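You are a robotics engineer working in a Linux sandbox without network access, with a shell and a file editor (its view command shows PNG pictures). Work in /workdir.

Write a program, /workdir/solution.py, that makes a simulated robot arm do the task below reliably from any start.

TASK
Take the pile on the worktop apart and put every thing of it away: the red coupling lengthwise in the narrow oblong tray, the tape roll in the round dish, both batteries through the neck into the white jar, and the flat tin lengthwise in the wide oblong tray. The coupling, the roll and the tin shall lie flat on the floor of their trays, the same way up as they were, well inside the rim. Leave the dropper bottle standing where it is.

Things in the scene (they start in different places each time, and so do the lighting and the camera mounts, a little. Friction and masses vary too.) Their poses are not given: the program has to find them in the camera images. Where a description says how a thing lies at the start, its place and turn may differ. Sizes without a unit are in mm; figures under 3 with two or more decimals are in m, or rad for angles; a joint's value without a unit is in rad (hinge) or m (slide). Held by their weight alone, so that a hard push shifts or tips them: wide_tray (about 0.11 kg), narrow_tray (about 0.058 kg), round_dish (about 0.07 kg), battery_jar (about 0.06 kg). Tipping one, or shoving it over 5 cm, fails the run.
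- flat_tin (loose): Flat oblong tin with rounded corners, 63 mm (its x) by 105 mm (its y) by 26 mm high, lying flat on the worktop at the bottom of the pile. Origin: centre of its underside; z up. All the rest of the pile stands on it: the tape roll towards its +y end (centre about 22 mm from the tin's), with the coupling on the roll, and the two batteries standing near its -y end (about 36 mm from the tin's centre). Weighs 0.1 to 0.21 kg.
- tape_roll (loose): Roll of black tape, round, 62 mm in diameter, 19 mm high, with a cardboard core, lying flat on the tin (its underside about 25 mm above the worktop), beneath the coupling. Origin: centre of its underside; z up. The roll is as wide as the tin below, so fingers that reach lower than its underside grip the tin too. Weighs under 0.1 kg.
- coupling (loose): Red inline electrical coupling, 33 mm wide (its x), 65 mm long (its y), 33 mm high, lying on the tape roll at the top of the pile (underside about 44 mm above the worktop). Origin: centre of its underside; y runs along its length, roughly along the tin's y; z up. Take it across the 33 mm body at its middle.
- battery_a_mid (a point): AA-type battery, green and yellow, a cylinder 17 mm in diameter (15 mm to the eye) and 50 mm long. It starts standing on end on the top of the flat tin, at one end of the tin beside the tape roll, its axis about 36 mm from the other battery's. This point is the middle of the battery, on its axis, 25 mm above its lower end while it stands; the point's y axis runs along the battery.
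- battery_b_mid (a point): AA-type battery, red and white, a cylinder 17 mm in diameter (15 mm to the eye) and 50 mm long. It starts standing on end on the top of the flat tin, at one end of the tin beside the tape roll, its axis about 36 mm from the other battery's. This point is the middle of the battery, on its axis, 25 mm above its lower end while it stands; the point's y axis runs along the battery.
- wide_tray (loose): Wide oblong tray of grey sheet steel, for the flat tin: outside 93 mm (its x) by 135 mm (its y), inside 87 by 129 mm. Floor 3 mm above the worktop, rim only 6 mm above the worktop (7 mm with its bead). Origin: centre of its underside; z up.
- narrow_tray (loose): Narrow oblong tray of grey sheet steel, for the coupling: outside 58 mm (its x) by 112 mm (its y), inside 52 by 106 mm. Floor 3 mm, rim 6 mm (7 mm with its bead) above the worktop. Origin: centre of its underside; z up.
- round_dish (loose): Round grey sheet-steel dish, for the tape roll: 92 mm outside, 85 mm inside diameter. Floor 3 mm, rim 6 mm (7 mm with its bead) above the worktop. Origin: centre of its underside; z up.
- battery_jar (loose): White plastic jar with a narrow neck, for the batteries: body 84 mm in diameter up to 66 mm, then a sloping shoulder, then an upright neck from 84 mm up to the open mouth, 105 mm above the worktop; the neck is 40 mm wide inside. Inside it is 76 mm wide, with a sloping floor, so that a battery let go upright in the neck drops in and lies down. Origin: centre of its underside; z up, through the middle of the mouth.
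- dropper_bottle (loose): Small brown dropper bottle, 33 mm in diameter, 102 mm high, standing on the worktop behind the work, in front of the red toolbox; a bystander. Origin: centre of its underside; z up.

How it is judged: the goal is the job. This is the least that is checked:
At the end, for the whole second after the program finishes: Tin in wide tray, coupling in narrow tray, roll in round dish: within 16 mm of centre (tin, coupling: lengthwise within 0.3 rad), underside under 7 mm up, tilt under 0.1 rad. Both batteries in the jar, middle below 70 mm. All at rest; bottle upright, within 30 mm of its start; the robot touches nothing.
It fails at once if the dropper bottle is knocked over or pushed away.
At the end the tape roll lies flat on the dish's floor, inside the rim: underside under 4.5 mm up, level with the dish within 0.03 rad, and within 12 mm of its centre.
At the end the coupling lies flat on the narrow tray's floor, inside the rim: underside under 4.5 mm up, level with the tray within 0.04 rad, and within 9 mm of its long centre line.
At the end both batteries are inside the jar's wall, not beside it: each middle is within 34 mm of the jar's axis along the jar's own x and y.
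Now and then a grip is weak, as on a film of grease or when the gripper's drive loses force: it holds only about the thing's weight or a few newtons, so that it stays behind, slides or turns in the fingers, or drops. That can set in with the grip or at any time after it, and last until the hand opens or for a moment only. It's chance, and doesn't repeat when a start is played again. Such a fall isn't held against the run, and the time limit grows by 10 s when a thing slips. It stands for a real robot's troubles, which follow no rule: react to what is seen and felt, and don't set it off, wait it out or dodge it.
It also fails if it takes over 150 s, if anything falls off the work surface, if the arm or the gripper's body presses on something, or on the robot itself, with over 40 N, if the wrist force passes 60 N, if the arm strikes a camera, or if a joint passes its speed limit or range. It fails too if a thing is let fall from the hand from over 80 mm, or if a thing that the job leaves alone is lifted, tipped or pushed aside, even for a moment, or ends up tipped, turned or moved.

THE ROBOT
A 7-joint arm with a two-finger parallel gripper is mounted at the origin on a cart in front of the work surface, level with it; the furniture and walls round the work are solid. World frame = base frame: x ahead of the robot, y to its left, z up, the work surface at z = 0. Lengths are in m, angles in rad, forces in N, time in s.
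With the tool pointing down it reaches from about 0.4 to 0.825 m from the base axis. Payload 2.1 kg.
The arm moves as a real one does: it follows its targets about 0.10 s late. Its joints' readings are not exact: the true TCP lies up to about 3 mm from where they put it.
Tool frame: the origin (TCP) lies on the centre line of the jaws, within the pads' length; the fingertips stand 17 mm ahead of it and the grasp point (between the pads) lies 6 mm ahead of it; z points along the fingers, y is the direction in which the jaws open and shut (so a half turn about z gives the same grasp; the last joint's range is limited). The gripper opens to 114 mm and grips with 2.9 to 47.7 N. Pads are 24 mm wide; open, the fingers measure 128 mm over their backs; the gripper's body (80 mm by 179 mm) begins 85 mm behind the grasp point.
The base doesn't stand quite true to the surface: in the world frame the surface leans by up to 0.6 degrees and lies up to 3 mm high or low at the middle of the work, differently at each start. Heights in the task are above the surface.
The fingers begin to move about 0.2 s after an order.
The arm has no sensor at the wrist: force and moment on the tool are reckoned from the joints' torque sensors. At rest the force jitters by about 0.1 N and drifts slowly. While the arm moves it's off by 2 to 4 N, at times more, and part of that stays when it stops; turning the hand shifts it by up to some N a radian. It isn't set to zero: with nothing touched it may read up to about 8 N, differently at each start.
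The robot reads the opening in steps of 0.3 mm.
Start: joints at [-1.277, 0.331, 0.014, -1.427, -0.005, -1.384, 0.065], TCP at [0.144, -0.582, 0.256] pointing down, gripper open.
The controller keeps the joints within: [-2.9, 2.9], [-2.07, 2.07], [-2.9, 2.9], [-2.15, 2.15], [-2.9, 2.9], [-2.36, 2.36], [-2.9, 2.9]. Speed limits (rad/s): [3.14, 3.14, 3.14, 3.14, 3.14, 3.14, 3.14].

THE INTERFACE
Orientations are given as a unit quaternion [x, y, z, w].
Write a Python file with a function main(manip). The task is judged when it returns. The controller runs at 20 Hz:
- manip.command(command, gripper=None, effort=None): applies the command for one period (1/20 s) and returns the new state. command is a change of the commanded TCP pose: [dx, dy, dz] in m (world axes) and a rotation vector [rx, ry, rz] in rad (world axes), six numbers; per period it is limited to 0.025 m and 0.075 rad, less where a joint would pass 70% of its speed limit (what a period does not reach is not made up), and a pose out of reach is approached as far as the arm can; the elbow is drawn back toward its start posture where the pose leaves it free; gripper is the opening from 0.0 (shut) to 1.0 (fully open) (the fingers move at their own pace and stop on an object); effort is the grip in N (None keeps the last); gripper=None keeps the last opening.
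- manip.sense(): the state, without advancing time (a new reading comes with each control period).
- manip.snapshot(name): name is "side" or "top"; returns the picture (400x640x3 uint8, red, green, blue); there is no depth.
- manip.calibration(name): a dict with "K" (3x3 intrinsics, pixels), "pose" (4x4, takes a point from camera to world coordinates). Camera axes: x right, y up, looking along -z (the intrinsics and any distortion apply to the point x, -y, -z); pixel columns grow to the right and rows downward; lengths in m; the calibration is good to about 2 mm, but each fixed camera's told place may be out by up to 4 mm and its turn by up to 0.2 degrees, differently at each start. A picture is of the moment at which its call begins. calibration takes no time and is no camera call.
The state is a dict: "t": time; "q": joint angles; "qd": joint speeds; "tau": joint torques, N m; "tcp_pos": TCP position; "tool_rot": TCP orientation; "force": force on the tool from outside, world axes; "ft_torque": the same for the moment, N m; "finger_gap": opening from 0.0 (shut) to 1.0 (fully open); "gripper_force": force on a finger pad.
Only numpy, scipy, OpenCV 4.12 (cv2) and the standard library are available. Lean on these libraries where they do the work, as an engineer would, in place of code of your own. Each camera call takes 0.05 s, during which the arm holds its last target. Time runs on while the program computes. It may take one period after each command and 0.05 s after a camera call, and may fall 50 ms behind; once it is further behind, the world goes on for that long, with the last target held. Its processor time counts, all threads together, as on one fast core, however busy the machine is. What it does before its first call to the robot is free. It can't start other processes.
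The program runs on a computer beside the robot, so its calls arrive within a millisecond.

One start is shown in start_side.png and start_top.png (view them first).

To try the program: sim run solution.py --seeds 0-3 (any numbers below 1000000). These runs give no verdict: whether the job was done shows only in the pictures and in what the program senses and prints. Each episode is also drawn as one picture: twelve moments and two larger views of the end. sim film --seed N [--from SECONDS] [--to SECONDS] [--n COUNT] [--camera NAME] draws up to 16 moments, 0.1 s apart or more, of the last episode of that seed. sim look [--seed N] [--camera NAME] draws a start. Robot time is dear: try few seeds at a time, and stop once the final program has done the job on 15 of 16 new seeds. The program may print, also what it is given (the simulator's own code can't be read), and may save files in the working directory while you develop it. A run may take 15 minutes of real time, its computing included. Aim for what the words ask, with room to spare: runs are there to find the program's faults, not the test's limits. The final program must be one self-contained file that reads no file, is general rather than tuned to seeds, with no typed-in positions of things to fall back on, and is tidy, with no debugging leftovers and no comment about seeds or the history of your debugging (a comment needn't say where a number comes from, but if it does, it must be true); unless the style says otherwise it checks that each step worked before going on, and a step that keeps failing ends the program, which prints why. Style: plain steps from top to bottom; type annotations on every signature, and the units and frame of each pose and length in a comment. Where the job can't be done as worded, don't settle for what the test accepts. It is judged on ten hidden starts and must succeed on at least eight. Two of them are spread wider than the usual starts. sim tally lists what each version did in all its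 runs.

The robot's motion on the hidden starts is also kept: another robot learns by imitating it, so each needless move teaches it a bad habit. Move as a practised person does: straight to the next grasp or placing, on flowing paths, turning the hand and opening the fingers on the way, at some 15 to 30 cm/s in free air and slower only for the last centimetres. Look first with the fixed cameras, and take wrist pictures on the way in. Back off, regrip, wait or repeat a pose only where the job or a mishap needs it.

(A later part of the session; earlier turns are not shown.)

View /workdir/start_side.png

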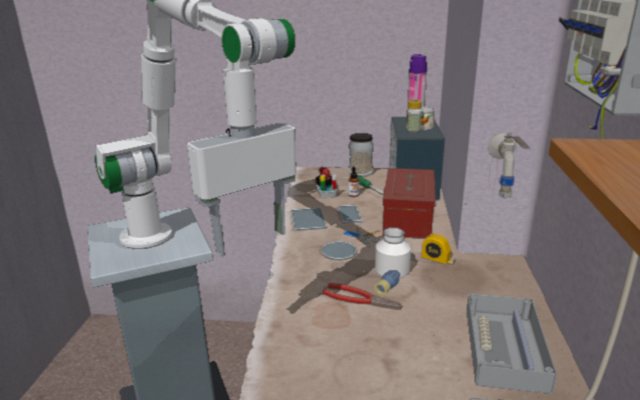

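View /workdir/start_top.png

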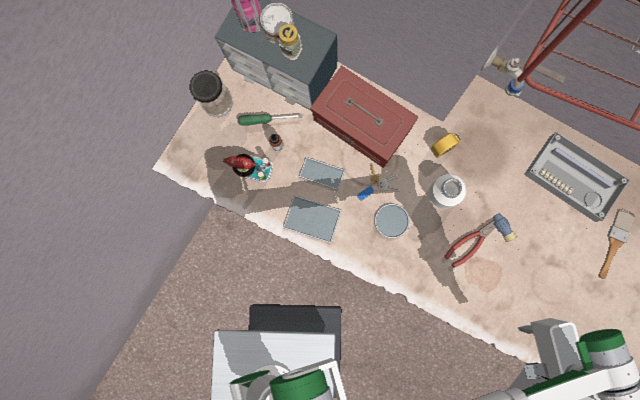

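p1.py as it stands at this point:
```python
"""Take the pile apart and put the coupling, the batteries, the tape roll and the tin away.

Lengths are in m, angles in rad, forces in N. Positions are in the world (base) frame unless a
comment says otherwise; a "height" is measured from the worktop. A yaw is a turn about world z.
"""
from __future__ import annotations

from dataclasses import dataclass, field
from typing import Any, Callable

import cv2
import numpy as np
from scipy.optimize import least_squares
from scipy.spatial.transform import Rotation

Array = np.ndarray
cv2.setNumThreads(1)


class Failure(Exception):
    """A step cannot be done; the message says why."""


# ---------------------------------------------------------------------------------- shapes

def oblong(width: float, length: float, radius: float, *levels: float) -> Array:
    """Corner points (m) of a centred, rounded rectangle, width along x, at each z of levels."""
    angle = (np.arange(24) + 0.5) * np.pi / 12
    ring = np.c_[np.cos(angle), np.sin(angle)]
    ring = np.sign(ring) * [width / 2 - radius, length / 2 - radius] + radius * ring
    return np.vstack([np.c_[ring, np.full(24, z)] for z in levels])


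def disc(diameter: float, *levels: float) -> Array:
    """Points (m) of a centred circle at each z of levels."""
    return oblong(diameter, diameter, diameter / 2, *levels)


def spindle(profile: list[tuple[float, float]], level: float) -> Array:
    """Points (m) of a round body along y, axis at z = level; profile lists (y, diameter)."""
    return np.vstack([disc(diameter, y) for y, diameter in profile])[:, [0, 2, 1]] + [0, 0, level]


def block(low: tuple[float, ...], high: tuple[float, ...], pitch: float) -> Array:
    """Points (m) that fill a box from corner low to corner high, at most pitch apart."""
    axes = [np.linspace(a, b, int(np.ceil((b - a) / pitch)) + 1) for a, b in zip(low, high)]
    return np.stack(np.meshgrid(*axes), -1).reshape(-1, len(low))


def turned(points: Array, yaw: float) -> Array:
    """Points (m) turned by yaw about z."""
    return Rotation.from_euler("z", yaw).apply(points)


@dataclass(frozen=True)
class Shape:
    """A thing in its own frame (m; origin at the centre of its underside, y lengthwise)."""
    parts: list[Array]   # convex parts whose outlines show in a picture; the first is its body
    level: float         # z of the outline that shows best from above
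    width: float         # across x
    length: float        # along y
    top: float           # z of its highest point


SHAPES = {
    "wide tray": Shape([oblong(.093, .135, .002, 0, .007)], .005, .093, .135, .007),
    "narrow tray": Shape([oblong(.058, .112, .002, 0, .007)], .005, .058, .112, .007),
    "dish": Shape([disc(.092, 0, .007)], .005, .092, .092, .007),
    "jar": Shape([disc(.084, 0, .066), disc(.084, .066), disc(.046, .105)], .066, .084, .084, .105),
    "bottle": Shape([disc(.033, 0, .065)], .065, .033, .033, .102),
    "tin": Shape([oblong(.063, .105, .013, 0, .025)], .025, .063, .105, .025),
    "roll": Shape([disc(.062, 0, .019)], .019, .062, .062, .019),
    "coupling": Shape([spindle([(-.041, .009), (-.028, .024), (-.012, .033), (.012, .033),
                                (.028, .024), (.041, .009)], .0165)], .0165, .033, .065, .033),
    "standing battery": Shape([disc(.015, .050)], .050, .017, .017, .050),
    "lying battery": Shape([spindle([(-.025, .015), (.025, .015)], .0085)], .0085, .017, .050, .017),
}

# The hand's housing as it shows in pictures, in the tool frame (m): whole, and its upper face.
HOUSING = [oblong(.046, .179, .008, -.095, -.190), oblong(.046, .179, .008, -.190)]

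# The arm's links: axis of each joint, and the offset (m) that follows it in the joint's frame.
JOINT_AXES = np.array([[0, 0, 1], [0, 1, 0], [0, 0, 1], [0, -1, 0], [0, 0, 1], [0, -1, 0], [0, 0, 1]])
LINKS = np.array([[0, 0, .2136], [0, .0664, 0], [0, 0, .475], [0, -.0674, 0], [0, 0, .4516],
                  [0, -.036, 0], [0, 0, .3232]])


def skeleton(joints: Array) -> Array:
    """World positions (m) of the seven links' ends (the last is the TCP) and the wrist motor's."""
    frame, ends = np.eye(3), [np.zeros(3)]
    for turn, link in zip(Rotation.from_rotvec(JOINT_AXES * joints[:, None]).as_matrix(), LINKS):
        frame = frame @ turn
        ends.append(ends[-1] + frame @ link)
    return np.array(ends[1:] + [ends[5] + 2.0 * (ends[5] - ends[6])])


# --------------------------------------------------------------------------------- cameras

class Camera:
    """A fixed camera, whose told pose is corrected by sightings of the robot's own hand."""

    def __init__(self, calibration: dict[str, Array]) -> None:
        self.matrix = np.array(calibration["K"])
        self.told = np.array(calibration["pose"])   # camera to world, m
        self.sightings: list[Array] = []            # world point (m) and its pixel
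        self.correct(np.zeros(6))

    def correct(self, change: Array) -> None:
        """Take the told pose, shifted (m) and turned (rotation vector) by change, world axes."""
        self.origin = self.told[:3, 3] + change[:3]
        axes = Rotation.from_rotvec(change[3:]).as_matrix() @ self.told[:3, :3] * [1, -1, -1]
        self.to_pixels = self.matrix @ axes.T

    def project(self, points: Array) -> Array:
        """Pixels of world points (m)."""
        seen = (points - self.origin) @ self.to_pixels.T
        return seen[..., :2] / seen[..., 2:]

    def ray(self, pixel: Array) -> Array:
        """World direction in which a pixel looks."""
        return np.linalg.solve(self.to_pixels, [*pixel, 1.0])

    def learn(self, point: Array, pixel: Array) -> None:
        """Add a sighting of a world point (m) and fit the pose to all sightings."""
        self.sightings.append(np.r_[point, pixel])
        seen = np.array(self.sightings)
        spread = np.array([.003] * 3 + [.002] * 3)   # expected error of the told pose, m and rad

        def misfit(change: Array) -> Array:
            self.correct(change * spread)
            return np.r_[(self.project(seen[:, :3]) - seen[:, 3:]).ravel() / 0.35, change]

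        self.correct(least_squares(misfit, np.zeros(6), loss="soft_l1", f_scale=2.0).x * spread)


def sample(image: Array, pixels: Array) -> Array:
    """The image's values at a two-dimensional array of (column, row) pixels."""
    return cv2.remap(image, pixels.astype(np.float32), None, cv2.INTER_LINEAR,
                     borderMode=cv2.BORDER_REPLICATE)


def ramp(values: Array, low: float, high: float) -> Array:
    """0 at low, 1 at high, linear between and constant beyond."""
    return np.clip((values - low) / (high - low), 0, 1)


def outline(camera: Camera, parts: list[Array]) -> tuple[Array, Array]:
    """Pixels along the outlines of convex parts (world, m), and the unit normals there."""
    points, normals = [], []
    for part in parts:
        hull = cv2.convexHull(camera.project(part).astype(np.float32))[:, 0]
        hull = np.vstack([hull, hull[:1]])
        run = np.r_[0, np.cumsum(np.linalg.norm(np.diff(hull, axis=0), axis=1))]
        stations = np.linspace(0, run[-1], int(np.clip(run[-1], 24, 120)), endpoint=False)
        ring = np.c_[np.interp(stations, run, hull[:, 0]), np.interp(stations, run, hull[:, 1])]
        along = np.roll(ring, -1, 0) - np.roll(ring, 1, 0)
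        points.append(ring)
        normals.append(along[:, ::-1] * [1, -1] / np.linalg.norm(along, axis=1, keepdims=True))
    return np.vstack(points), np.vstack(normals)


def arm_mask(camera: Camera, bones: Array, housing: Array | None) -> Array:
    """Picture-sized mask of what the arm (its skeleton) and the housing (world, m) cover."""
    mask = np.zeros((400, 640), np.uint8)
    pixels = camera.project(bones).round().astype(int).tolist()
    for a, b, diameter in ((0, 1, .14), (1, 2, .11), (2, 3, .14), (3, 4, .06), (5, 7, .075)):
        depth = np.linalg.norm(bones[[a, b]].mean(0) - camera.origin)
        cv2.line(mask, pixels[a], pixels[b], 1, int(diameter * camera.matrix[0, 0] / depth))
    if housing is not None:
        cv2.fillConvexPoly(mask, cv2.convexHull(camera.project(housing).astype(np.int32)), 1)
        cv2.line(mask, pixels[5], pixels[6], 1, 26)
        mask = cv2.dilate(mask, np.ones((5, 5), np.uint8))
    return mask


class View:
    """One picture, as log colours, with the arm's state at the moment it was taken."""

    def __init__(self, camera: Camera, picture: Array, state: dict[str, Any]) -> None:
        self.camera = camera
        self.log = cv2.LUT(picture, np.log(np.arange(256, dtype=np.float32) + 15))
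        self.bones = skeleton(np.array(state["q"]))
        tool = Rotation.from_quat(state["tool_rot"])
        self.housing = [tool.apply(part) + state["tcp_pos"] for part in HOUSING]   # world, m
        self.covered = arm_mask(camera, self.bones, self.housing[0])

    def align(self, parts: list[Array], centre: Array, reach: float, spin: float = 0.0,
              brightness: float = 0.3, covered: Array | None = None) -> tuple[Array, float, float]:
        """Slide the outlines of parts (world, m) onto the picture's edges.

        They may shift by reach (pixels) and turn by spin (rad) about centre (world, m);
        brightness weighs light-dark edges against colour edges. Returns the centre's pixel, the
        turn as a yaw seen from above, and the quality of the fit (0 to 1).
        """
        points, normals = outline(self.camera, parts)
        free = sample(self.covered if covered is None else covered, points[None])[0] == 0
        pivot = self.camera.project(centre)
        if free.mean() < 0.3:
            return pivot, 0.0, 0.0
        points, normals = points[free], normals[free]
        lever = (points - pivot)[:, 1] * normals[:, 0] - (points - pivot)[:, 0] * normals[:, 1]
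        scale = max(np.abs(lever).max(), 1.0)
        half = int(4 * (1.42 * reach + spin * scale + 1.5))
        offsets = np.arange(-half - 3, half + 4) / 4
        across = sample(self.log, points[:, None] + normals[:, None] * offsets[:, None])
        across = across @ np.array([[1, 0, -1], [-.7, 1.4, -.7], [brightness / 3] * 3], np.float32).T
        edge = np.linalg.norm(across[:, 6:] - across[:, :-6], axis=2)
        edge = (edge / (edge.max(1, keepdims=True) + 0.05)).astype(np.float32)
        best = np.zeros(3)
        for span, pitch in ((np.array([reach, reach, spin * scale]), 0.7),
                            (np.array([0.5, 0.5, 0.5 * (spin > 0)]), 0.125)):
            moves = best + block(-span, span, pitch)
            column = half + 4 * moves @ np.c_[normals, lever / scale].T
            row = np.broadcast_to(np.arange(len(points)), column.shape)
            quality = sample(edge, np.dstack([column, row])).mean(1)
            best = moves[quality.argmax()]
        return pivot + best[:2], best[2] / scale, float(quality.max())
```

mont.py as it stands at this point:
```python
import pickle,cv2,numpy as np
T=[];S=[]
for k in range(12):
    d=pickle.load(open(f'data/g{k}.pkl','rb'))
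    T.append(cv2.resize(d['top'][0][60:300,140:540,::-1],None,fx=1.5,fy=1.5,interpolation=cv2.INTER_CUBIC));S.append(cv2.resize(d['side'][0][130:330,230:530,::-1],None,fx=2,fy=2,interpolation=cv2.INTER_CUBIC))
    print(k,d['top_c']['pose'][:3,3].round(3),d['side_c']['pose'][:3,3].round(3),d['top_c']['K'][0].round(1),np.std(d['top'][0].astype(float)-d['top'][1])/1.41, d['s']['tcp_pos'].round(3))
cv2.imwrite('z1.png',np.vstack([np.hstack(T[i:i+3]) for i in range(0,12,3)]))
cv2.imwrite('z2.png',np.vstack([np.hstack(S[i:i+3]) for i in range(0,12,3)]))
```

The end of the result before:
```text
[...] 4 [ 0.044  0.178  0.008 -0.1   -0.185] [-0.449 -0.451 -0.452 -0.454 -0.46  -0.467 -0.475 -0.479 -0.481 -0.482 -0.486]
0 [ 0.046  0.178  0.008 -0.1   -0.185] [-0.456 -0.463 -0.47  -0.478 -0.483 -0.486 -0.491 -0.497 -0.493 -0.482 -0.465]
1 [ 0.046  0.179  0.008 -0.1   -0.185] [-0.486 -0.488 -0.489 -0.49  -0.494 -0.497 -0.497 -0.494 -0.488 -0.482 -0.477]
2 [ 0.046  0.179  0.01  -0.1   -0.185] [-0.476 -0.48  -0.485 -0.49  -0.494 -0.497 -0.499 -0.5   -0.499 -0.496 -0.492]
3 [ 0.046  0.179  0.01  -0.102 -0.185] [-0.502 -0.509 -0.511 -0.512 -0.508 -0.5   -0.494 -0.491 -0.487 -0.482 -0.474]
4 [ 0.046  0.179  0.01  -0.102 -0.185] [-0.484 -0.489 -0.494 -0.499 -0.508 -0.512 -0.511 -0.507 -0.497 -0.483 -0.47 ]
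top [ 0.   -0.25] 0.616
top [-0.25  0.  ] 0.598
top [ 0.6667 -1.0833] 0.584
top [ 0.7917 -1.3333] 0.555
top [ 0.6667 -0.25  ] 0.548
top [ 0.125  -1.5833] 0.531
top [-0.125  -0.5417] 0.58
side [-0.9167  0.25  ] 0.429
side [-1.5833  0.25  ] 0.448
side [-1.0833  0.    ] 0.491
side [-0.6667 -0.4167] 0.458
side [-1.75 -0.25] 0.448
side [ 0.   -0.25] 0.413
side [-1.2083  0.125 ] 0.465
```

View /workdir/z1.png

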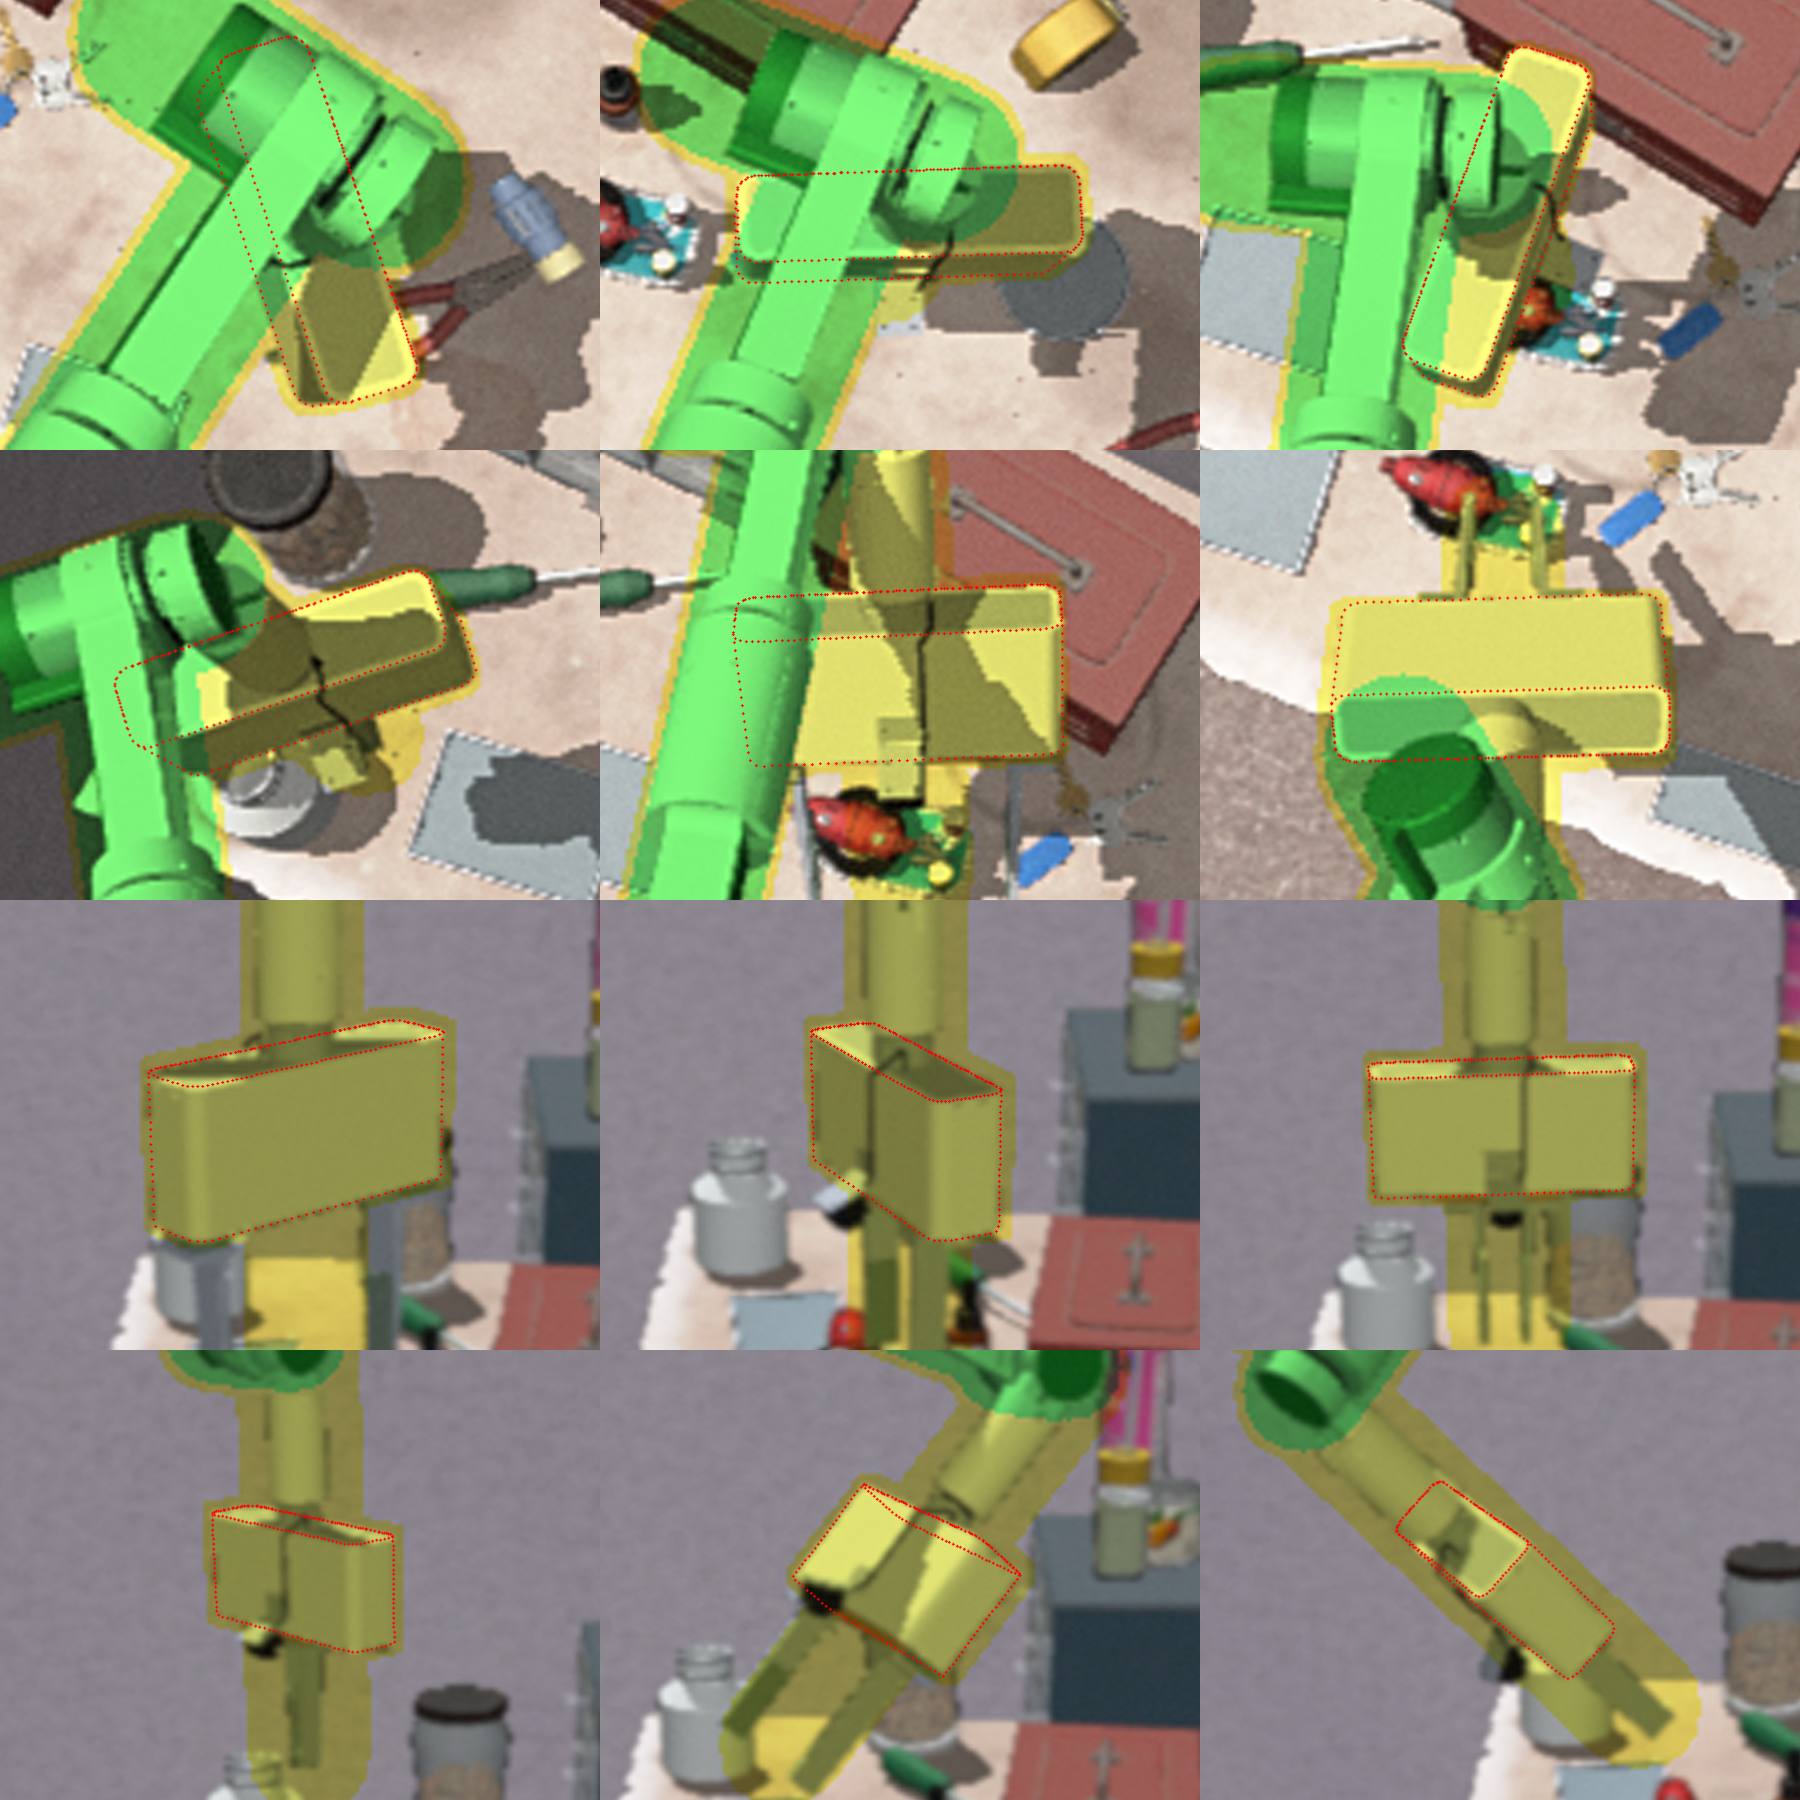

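```bash
cd /workdir; sed -i 's/^HOUSING = .*/HOUSING = [oblong(.046, .179, .010, -.099, -.182), oblong(.046, .179, .010, -.182)]/; s/ends\[5\] + 2.0 \* (ends\[5\] - ends\[6\])/2 * ends[5] - ends[6]/; s/(3, 4, .06), (5, 7, .075)/(3, 4, .05), (5, 7, .07)/' p1.py
cat > p2.py <<'E'


# ----------------------------------------------------------------------------------- scene

AREA = ((.26, -.66), (.78, .32))   # corners (x, y) of the part of the bench that is searched, m
CELL = .003                        # cell size of the maps of it, m
GRID = np.stack(np.meshgrid(*(np.arange(a, b, CELL) for a, b in zip(*AREA)), indexing="ij"), -1)
BATTERIES = ("green battery", "red battery")
HOMES = {"coupling": "narrow tray", "green battery": "jar", "red battery": "jar",
         "roll": "dish", "tin": "wide tray"}   # in the order of the work


def paint(canvas: Array, points: Array, value: float) -> Array:
    """Fill the convex hull of world points (m) in a map of the searched area."""
    cells = ((points[:, :2] - AREA[0]) / CELL)[:, ::-1]
    return cv2.fillConvexPoly(canvas, cv2.convexHull((cells * 16).astype(np.int32)), value, shift=4)


def colour(name: str, log: Array, worktop: Array) -> Array:
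    """How much (0 to 1) log colours look like the named thing, given the worktop's log colour."""
    red, green, blue = np.moveaxis(log, -1, 0)
    if name in ("coupling", "red battery"):
        return ramp(red - green, .3, .65) * ramp(green - blue, .45, .25)
    if name == "green battery":
        return ramp(green - np.maximum(red, blue), .1, .3)
    if name == "roll":
        return ramp(worktop[0] - log.max(-1), .9, 1.3)
    if name == "tin":
        return ramp(np.minimum(green, blue) - red, .2, .5) * ramp(np.abs(green - blue), .35, .2)
    if name == "bottle":
        return ramp(red - blue - worktop[0] + worktop[2], .15, .45)
    if name == "cap":
        return ramp(log.min(-1) - worktop[0], -1.2, .1) ** 2
    return ramp(worktop[0] - worktop[2] - red + blue, 0, .1 if name == "jar" else .22)


def match(evidence: Array, shape: Shape, hole: float, allowed: Array) -> tuple[Array, float, float]:
    """Where a map of evidence (0 to 1) best fills the shape's outline and not its surround.

    hole is the diameter (m) of a middle that does not count. Returns world x, y (m), yaw, score.
    """
    rows, columns = np.nonzero(allowed)
    if len(rows) == 0:
        return np.zeros(2), 0.0, 0.0
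    half = int(np.linalg.norm(shape.parts[0][:, :2], axis=1).max() / CELL) + 5
    window = np.s_[max(rows.min() - half, 0):rows.max() + half + 1,
                   max(columns.min() - half, 0):columns.max() + half + 1]
    best = (np.zeros(2), 0.0, -np.inf)
    for yaw in np.arange(1 if shape.width == shape.length else 16) * np.pi / 16:
        corners = (turned(shape.parts[0], yaw)[:, 1::-1] / CELL + half) * 16
        inside = np.zeros((2 * half + 1,) * 2, np.float32)
        cv2.fillConvexPoly(inside, cv2.convexHull(corners.astype(np.int32)), 1, shift=4)
        surround = cv2.dilate(inside, cv2.getStructuringElement(cv2.MORPH_ELLIPSE, (7, 7))) - inside
        if hole:
            cv2.circle(inside, (half, half), round(hole / 2 / CELL), 0, -1)
        kernel = inside / inside.sum() - surround / surround.sum()
        score = cv2.filter2D(evidence[window].astype(np.float32), -1, kernel) * allowed[window]
        if score.max() > best[2]:
            best = (GRID[window].reshape(-1, 2)[score.argmax()], yaw, float(score.max()))
    return best


def within(centre: Array, radius: float) -> Array:
    """Map of the cells that lie within radius (m) of a world point."""
    return np.hypot(GRID[..., 0] - centre[0], GRID[..., 1] - centre[1]) < radius


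@dataclass
class Spot:
    """Where a thing was seen. It is kept as a pixel, so it gains from later camera corrections."""
    shape: Shape
    pixel: Array   # in the top picture, of the point at shape.level above the thing's origin
    base: float    # height of its underside, m
    yaw: float     # of its own frame, rad


class Scene:
    """What is known about the worktop and the things on it."""

    def __init__(self, top: View, side: View) -> None:
        self.top, self.side = top.camera, side.camera
        self.plane = np.zeros(3)   # worktop's z (m) in the middle of the area, slopes along x and y
        self.spots: dict[str, Spot] = {}
        self.pairs: list[tuple[Spot, Array]] = []   # things, and their pixels in the side picture
        self.survey(top)
        for name in ("wide tray", "narrow tray", "dish", "jar", "coupling", "tin"):
            spot = self.spots[name]
            centre = self.origin(spot) + [0, 0, spot.shape.level]
            pixel, _, quality = side.align(self.parts(spot), centre, 5.0, brightness=.2)
            if quality > .45:
                self.pairs.append((spot, pixel))
        self.level()

    def floor(self, points: Array) -> Array:
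        """World z (m) of the worktop under world points."""
        return self.plane[0] + (points[..., :2] - np.mean(AREA, 0)) @ self.plane[1:]

    def origin(self, spot: Spot) -> Array:
        """World position (m) of the centre of a thing's underside."""
        ray, point = self.top.ray(spot.pixel), self.top.origin
        for _ in range(2):
            point = point + ray * (self.floor(point) + spot.base + spot.shape.level - point[2]) / ray[2]
        return point - [0, 0, spot.shape.level]

    def parts(self, spot: Spot) -> list[Array]:
        """A thing's parts in the world (m)."""
        origin = self.origin(spot)
        return [turned(part, spot.yaw) + origin for part in spot.shape.parts]

    def spot_at(self, shape: Shape, point: Array, base: float, yaw: float) -> Spot:
        """The spot of a thing at a world point's x and y, its underside at height base (m)."""
        centre = np.r_[point[:2], self.floor(point) + base + shape.level]
        return Spot(shape, self.top.project(centre), base, yaw)

    def level(self) -> None:
        """Fit the worktop's plane, so that both cameras agree about where things are."""
        spread = np.array([.0025, .005, .005])

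        def misfit(plane: Array) -> Array:
            self.plane = plane * spread
            rows = [self.side.project(self.origin(spot) + [0, 0, spot.shape.level])[1] - pixel[1]
                    for spot, pixel in self.pairs]
            return np.r_[np.array(rows) / 0.3, plane]

        self.plane = least_squares(misfit, self.plane / spread, loss="soft_l1", ftol=1e-3).x * spread

    def calibrate(self, view: View) -> None:
        """Correct a camera by where it shows the hand's housing."""
        centre = view.housing[0].mean(0)
        reach = 2.5 if len(view.camera.sightings) > 1 else 4.5
        pixel, _, quality = view.align(view.housing, centre, reach,
                                       covered=arm_mask(view.camera, view.bones, None))
        if quality > .35:
            view.camera.learn(centre, pixel)

    def flatten(self, view: View, height: float) -> tuple[Array, Array]:
        """The picture as a map of the plane at a height (m): log colours, and what the arm hides."""
        pixels = view.camera.project(np.dstack([GRID, self.floor(GRID) + height]))
        return sample(view.log, pixels), sample(view.covered, pixels) > 0

    def evidence(self, view: View, name: str, height: float) -> Array:
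        """Map (0 to 1) of the named thing's colour in the plane at a height (m)."""
        log, hidden = self.flatten(view, height)
        worktop = np.median(log[30:110:3, 50:290:3].reshape(-1, 3), axis=0)
        return colour(name, log, worktop) * ~hidden

    def refine(self, view: View, spot: Spot, reach: float = 2.5) -> tuple[Spot, float]:
        """A spot fitted to the edges in a top picture within reach (pixels), and the fit's quality."""
        spin = 0.0 if spot.shape.width == spot.shape.length else 0.15
        for share in (1.0, 0.4):
            centre = self.origin(spot) + [0, 0, spot.shape.level]
            pixel, turn, quality = view.align(self.parts(spot), centre, reach * share, spin * share)
            spot = Spot(spot.shape, pixel, spot.base, spot.yaw + turn)
        return spot, quality

    def find(self, view: View, name: str, base: float, allowed: Array) -> tuple[Spot, float]:
        """The best place for a thing, underside at height base (m), in the allowed cells; its score."""
        shape = SHAPES[name]
        evidence = self.evidence(view, name, base + shape.level)
        hole = {"roll": .042, "bottle": .016}.get(name, 0.0)
        point, yaw, score = match(evidence, shape, hole, allowed)
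        return self.refine(view, self.spot_at(shape, point, base, yaw))[0], score

    def survey(self, top: View) -> None:
        """Find everything in the first top picture, the pile still whole."""
        free = np.ones(GRID.shape[:2], bool)
        for name, base in (("coupling", .044), ("wide tray", 0), ("narrow tray", 0), ("dish", 0), ("jar", 0), ("bottle", 0)):
            self.spots[name], score = self.find(top, name, base, free)
            print(name, round(score,2), end='; ')
            free &= ~within(self.origin(self.spots[name]), .06)
        pile = self.origin(self.spots["coupling"])
        self.spots["roll"], score = self.find(top, "roll", .025, within(pile, .025))
        print('roll',round(score,2))
        roll = self.origin(self.spots["roll"])
        teal = self.evidence(top, "tin", .025) * within(roll, .09)
        along = roll[:2] - np.tensordot(teal, GRID) / teal.sum()
        along /= np.linalg.norm(along)
        guess = self.spot_at(SHAPES["tin"], roll[:2] - .022 * along, 0, np.arctan2(-along[0], along[1]))
        tin = self.spots["tin"] = self.refine(top, guess, 3.0)[0]
        for name, side in zip(BATTERIES, (-1, 1)):
            expected = self.origin(tin) + turned(np.array([.018 * side, -.036, 0]), tin.yaw)
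            shape = SHAPES["standing battery"]
            point, _, score = match(self.evidence(top, "cap", .075), shape, 0, within(expected, .012))
            print(name, round(score,2), end='; ')
            self.spots[name] = self.refine(top, self.spot_at(shape, point, .025, 0), 1.2)[0]
E
cat > t1.py <<'E'
import pickle,time,sys
exec(open('p1.py').read().replace('from __future__ import annotations','')+open('p2.py').read())
np.set_printoptions(precision=1,suppress=True,linewidth=200)
T=[];U=[]
for k in range(12):
    d=pickle.load(open(f'data/g{k}.pkl','rb'))
    t0=time.time()
    vs=[View(Camera(d[n+'_c']),d[n][0],d['s']) for n in('top','side')]
    sc=Scene(*vs);print('\n',k,'time %.2f'%(time.time()-t0),'plane',sc.plane*1000,len(sc.pairs))
    tin=sc.spots['tin']
    print('   rel',[turned(sc.origin(sc.spots[n])-sc.origin(tin),-tin.yaw)[:2]*1000 for n in HOMES],np.round((sc.spots['coupling'].yaw-tin.yaw+1.57)%np.pi-1.57,2))
    print('   side',[p-sc.side.project(sc.origin(s)+[0,0,s.shape.level]) for s,p in sc.pairs])
    print('   q',{n:round(sc.refine(vs[0],s,1)[1],2) for n,s in sc.spots.items()})
    im=cv2.resize(d['top'][0],None,fx=6,fy=6,interpolation=cv2.INTER_CUBIC)
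    for n,s in sc.spots.items():
        for u in outline(sc.top,sc.parts(s))[0]: cv2.circle(im,tuple((u*6+2.5).round().astype(int)),1,(255,0,255),-1)
    T.append(np.hstack([cv2.getRectSubPix(im,(300,300),tuple(sc.spots[n].pixel*6)) for n in('tin','jar')]))
    U.append(cv2.resize(im[600:1800,900:3300],None,fx=.25,fy=.25,interpolation=cv2.INTER_AREA))
cv2.imwrite('z1.png',np.vstack([np.hstack(T[i:i+3]) for i in range(0,12,3)])[...,::-1])
cv2.imwrite('z2.png',np.vstack([np.hstack(U[i:i+3]) for i in range(0,12,3)])[...,::-1])
E
python3 t1.py
```

View /workdir/z1.png

```text
coupling 0.73; wide tray 0.75; narrow tray 0.82; dish 0.85; jar 0.78; bottle 0.59; roll 0.41
green battery 0.28; red battery 0.25; 
 0 time 0.23 plane [0.3 0.2 6.2] 4
   rel [array([ 5.3, 19.1]), array([-13.5, -44.4]), array([ 23.6, -45.5]), array([ 5.2, 13.1]), array([0., 0.])] 0.13
   side [array([-1.8,  0.1]), array([-1.4, -0. ]), array([-1.6, -0.1]), array([-1.8, -0. ])]
   q {'coupling': 0.72, 'wide tray': 0.76, 'narrow tray': 0.75, 'dish': 0.76, 'jar': 0.67, 'bottle': 0.59, 'roll': 0.55, 'tin': 0.41, 'green battery': 0.69, 'red battery': 0.66}
coupling 0.71; wide tray 0.9; narrow tray 0.78; dish 0.92; jar 0.77; bottle 0.6; roll 0.4
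green battery 0.17; red battery 0.34; 
 1 time 0.21 plane [-3.9 -0.5 -2.9] 3
   rel [array([-13.9,  18.3]), array([-18.2, -43.6]), array([ 16.9, -37.4]), array([-11.9,  16. ]), array([0., 0.])] 0.33
   side [array([2.3, 0.1]), array([2.1, 0.1]), array([ 3.1, -0. ])]
   q {'coupling': 0.72, 'wide tray': 0.77, 'narrow tray': 0.76, 'dish': 0.77, 'jar': 0.68, 'bottle': 0.63, 'roll': 0.57, 'tin': 0.42, 'green battery': 0.74, 'red battery': 0.64}
coupling 0.73; wide tray 0.83; narrow tray 0.69; dish 0.84; jar 0.62; bottle 0.58; roll 0.48
green battery 0.46; red battery 0.33; 
 2 time 0.21 plane [0.6 0.4 1.8] 4
   rel [array([ 9. , 18.7]), array([-11.4, -41.8]), array([ 26.1, -43.2]), array([ 8.9, 17.6]), array([0., 0.])] -0.16
   side [array([-1.3, -1.2]), array([-1.3,  0. ]), array([-0.9, -0.1]), array([-2.4,  0.8])]
   q {'coupling': 0.78, 'wide tray': 0.73, 'narrow tray': 0.69, 'dish': 0.7, 'jar': 0.34, 'bottle': 0.58, 'roll': 0.57, 'tin': 0.39, 'green battery': 0.71, 'red battery': 0.72}
coupling 0.74; wide tray 0.67; narrow tray 0.68; dish 0.73; jar 0.82; bottle 0.59; roll 0.47
green battery 0.41; red battery 0.29; 
 3 time 0.21 plane [-4.7 -1.7  2.4] 4
   rel [array([11.3, 16.7]), array([-16.4, -43. ]), array([ 19.7, -50.2]), array([10.8, 15.6]), array([0., 0.])] -0.1
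   side [array([0.4, 0.1]), array([0.5, 0. ]), array([ 0.1, -0.2]), array([0.3, 0.2])]
   q {'coupling': 0.79, 'wide tray': 0.71, 'narrow tray': 0.75, 'dish': 0.73, 'jar': 0.64, 'bottle': 0.6, 'roll': 0.57, 'tin': 0.42, 'green battery': 0.75, 'red battery': 0.75}
coupling 0.73; wide tray 0.6; narrow tray 0.72; dish 0.76; jar 0.73; bottle 0.59; roll 0.41
green battery 0.25; red battery 0.34; 
 4 time 0.21 plane [ 1.7 -1.6  1.5] 4
   rel [array([17.7, 27.8]), array([-12.7, -25.5]), array([ 21.2, -34.9]), array([15.3, 24. ]), array([0., 0.])] -0.14
   side [array([ 1., -0.]), array([ 1.5, -0.1]), array([ 0.4, -0.2]), array([1.6, 0.3])]
   q {'coupling': 0.73, 'wide tray': 0.59, 'narrow tray': 0.73, 'dish': 0.68, 'jar': 0.63, 'bottle': 0.62, 'roll': 0.58, 'tin': 0.38, 'green battery': 0.74, 'red battery': 0.69}
coupling 0.77; wide tray 0.68; narrow tray 0.67; dish 0.66; jar 0.65; bottle 0.6; roll 0.56
green battery 0.44; red battery 0.29; 
 5 time 0.21 plane [ 0.6 -1.7 10.1] 4
   rel [array([ 5. , 18.2]), array([-10.7, -45.4]), array([ 24.1, -45.1]), array([ 9. , 15.4]), array([0., 0.])] -0.13
   side [array([0.6, 0.4]), array([-0.5, -0.6]), array([-0.3, -0.7]), array([1.4, 0.4])]
   q {'coupling': 0.75, 'wide tray': 0.64, 'narrow tray': 0.67, 'dish': 0.68, 'jar': 0.56, 'bottle': 0.61, 'roll': 0.58, 'tin': 0.43, 'green battery': 0.67, 'red battery': 0.68}
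coupling 0.53; wide tray 0.69; narrow tray 0.65; dish 0.73; jar 0.67; bottle 0.56; roll 0.05
green battery 0.27; red battery 0.23; 
 6 time 0.22 plane [6.  0.2 0.7] 5
   rel [array([-17. ,  21.7]), array([-22.2, -41.4]), array([ 14.8, -38.1]), array([-14.3,  17.6]), array([0., 0.])] 0.14
   side [array([0.1, 0. ]), array([ 0.7, -0.1]), array([ 0.8, -0.2]), array([0.9, 0.1]), array([1.9, 0. ])]
   q {'coupling': 0.71, 'wide tray': 0.66, 'narrow tray': 0.61, 'dish': 0.61, 'jar': 0.61, 'bottle': 0.52, 'roll': 0.62, 'tin': 0.43, 'green battery': 0.71, 'red battery': 0.62}
coupling 0.74; wide tray 0.77; narrow tray 0.67; dish 0.83; jar 0.81; bottle 0.61; roll 0.52
green battery 0.32; red battery 0.31; 
 7 time 0.21 plane [-1.7  1.2 -5.3] 3
   rel [array([-8. , 21.3]), array([-30. , -39.9]), array([  4.9, -41. ]), array([-6.8, 17.3]), array([0., 0.])] -0.04
   side [array([-1.9,  0.3]), array([-2.2, -0.1]), array([-1.8, -0.1])]
   q {'coupling': 0.76, 'wide tray': 0.73, 'narrow tray': 0.68, 'dish': 0.72, 'jar': 0.68, 'bottle': 0.57, 'roll': 0.57, 'tin': 0.45, 'green battery': 0.79, 'red battery': 0.62}
coupling 0.74; wide tray 0.67; narrow tray 0.63; dish 0.56; jar 0.72; bottle 0.59; roll 0.46
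green battery 0.28; red battery 0.26; 
 8 time 0.21 plane [-3.4 -0.5 -3.1] 5
   rel [array([10.7, 21.1]), array([-14. , -40.3]), array([ 21.2, -42.9]), array([ 8.9, 16.8]), array([0., 0.])] -0.04
   side [array([ 1.3, -0.1]), array([1.3, 0.4]), array([ 1.3, -0.3]), array([ 1.4, -0.1]), array([1.2, 1.3])]
   q {'coupling': 0.73, 'wide tray': 0.73, 'narrow tray': 0.74, 'dish': 0.69, 'jar': 0.62, 'bottle': 0.59, 'roll': 0.56, 'tin': 0.43, 'green battery': 0.71, 'red battery': 0.63}
coupling 0.75; wide tray 0.86; narrow tray 0.84; dish 0.88; jar 0.76; bottle 0.59; roll 0.4
green battery 0.24; red battery 0.19; 
 9 time 0.21 plane [ 0.3 -2.  -9.6] 3
   rel [array([ 1.4, 15.4]), array([ -9.9, -28.9]), array([ 23.6, -29.2]), array([ 2.8, 12.2]), array([0., 0.])] -0.26
   side [array([-4.7,  0.2]), array([-3.4, -0. ]), array([-0.2, -0.1])]
   q {'coupling': 0.75, 'wide tray': 0.71, 'narrow tray': 0.73, 'dish': 0.71, 'jar': 0.64, 'bottle': 0.61, 'roll': 0.58, 'tin': 0.38, 'green battery': 0.66, 'red battery': 0.45}
coupling 0.62; wide tray 0.79; narrow tray 0.8; dish 0.92; jar 0.74; bottle 0.58; roll 0.2
green battery 0.27; red battery 0.23; 
 10 time 0.22 plane [4.1 0.3 1.2] 4
   rel [array([ 4.2, 18.2]), array([-13.9, -45.8]), array([ 24. , -45.9]), array([ 6.7, 14.6]), array([0., 0.])] 0.05
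   side [array([-1. , -0.1]), array([-0.9, -0. ]), array([-0.7,  0. ]), array([-0.6,  0. ])]
   q {'coupling': 0.7, 'wide tray': 0.77, 'narrow tray': 0.77, 'dish': 0.78, 'jar': 0.62, 'bottle': 0.57, 'roll': 0.56, 'tin': 0.41, 'green battery': 0.71, 'red battery': 0.66}
coupling 0.71; wide tray 0.7; narrow tray 0.81; dish 0.87; jar 0.55; bottle 0.58; roll 0.45
green battery 0.47; red battery 0.28; 
 11 time 0.21 plane [ 2.2 -1.9 -0. ] 4
   rel [array([11.3, 20.8]), array([-12.7, -38.9]), array([ 24.8, -42.9]), array([ 7.9, 17.4]), array([0., 0.])] -0.03
   side [array([ 1.6, -0.1]), array([ 1.2, -0.1]), array([ 2.2, -0.2]), array([1.9, 0.9])]
   q {'coupling': 0.75, 'wide tray': 0.62, 'narrow tray': 0.73, 'dish': 0.73, 'jar': 0.35, 'bottle': 0.63, 'roll': 0.55, 'tin': 0.45, 'green battery': 0.74, 'red battery': 0.66}
```

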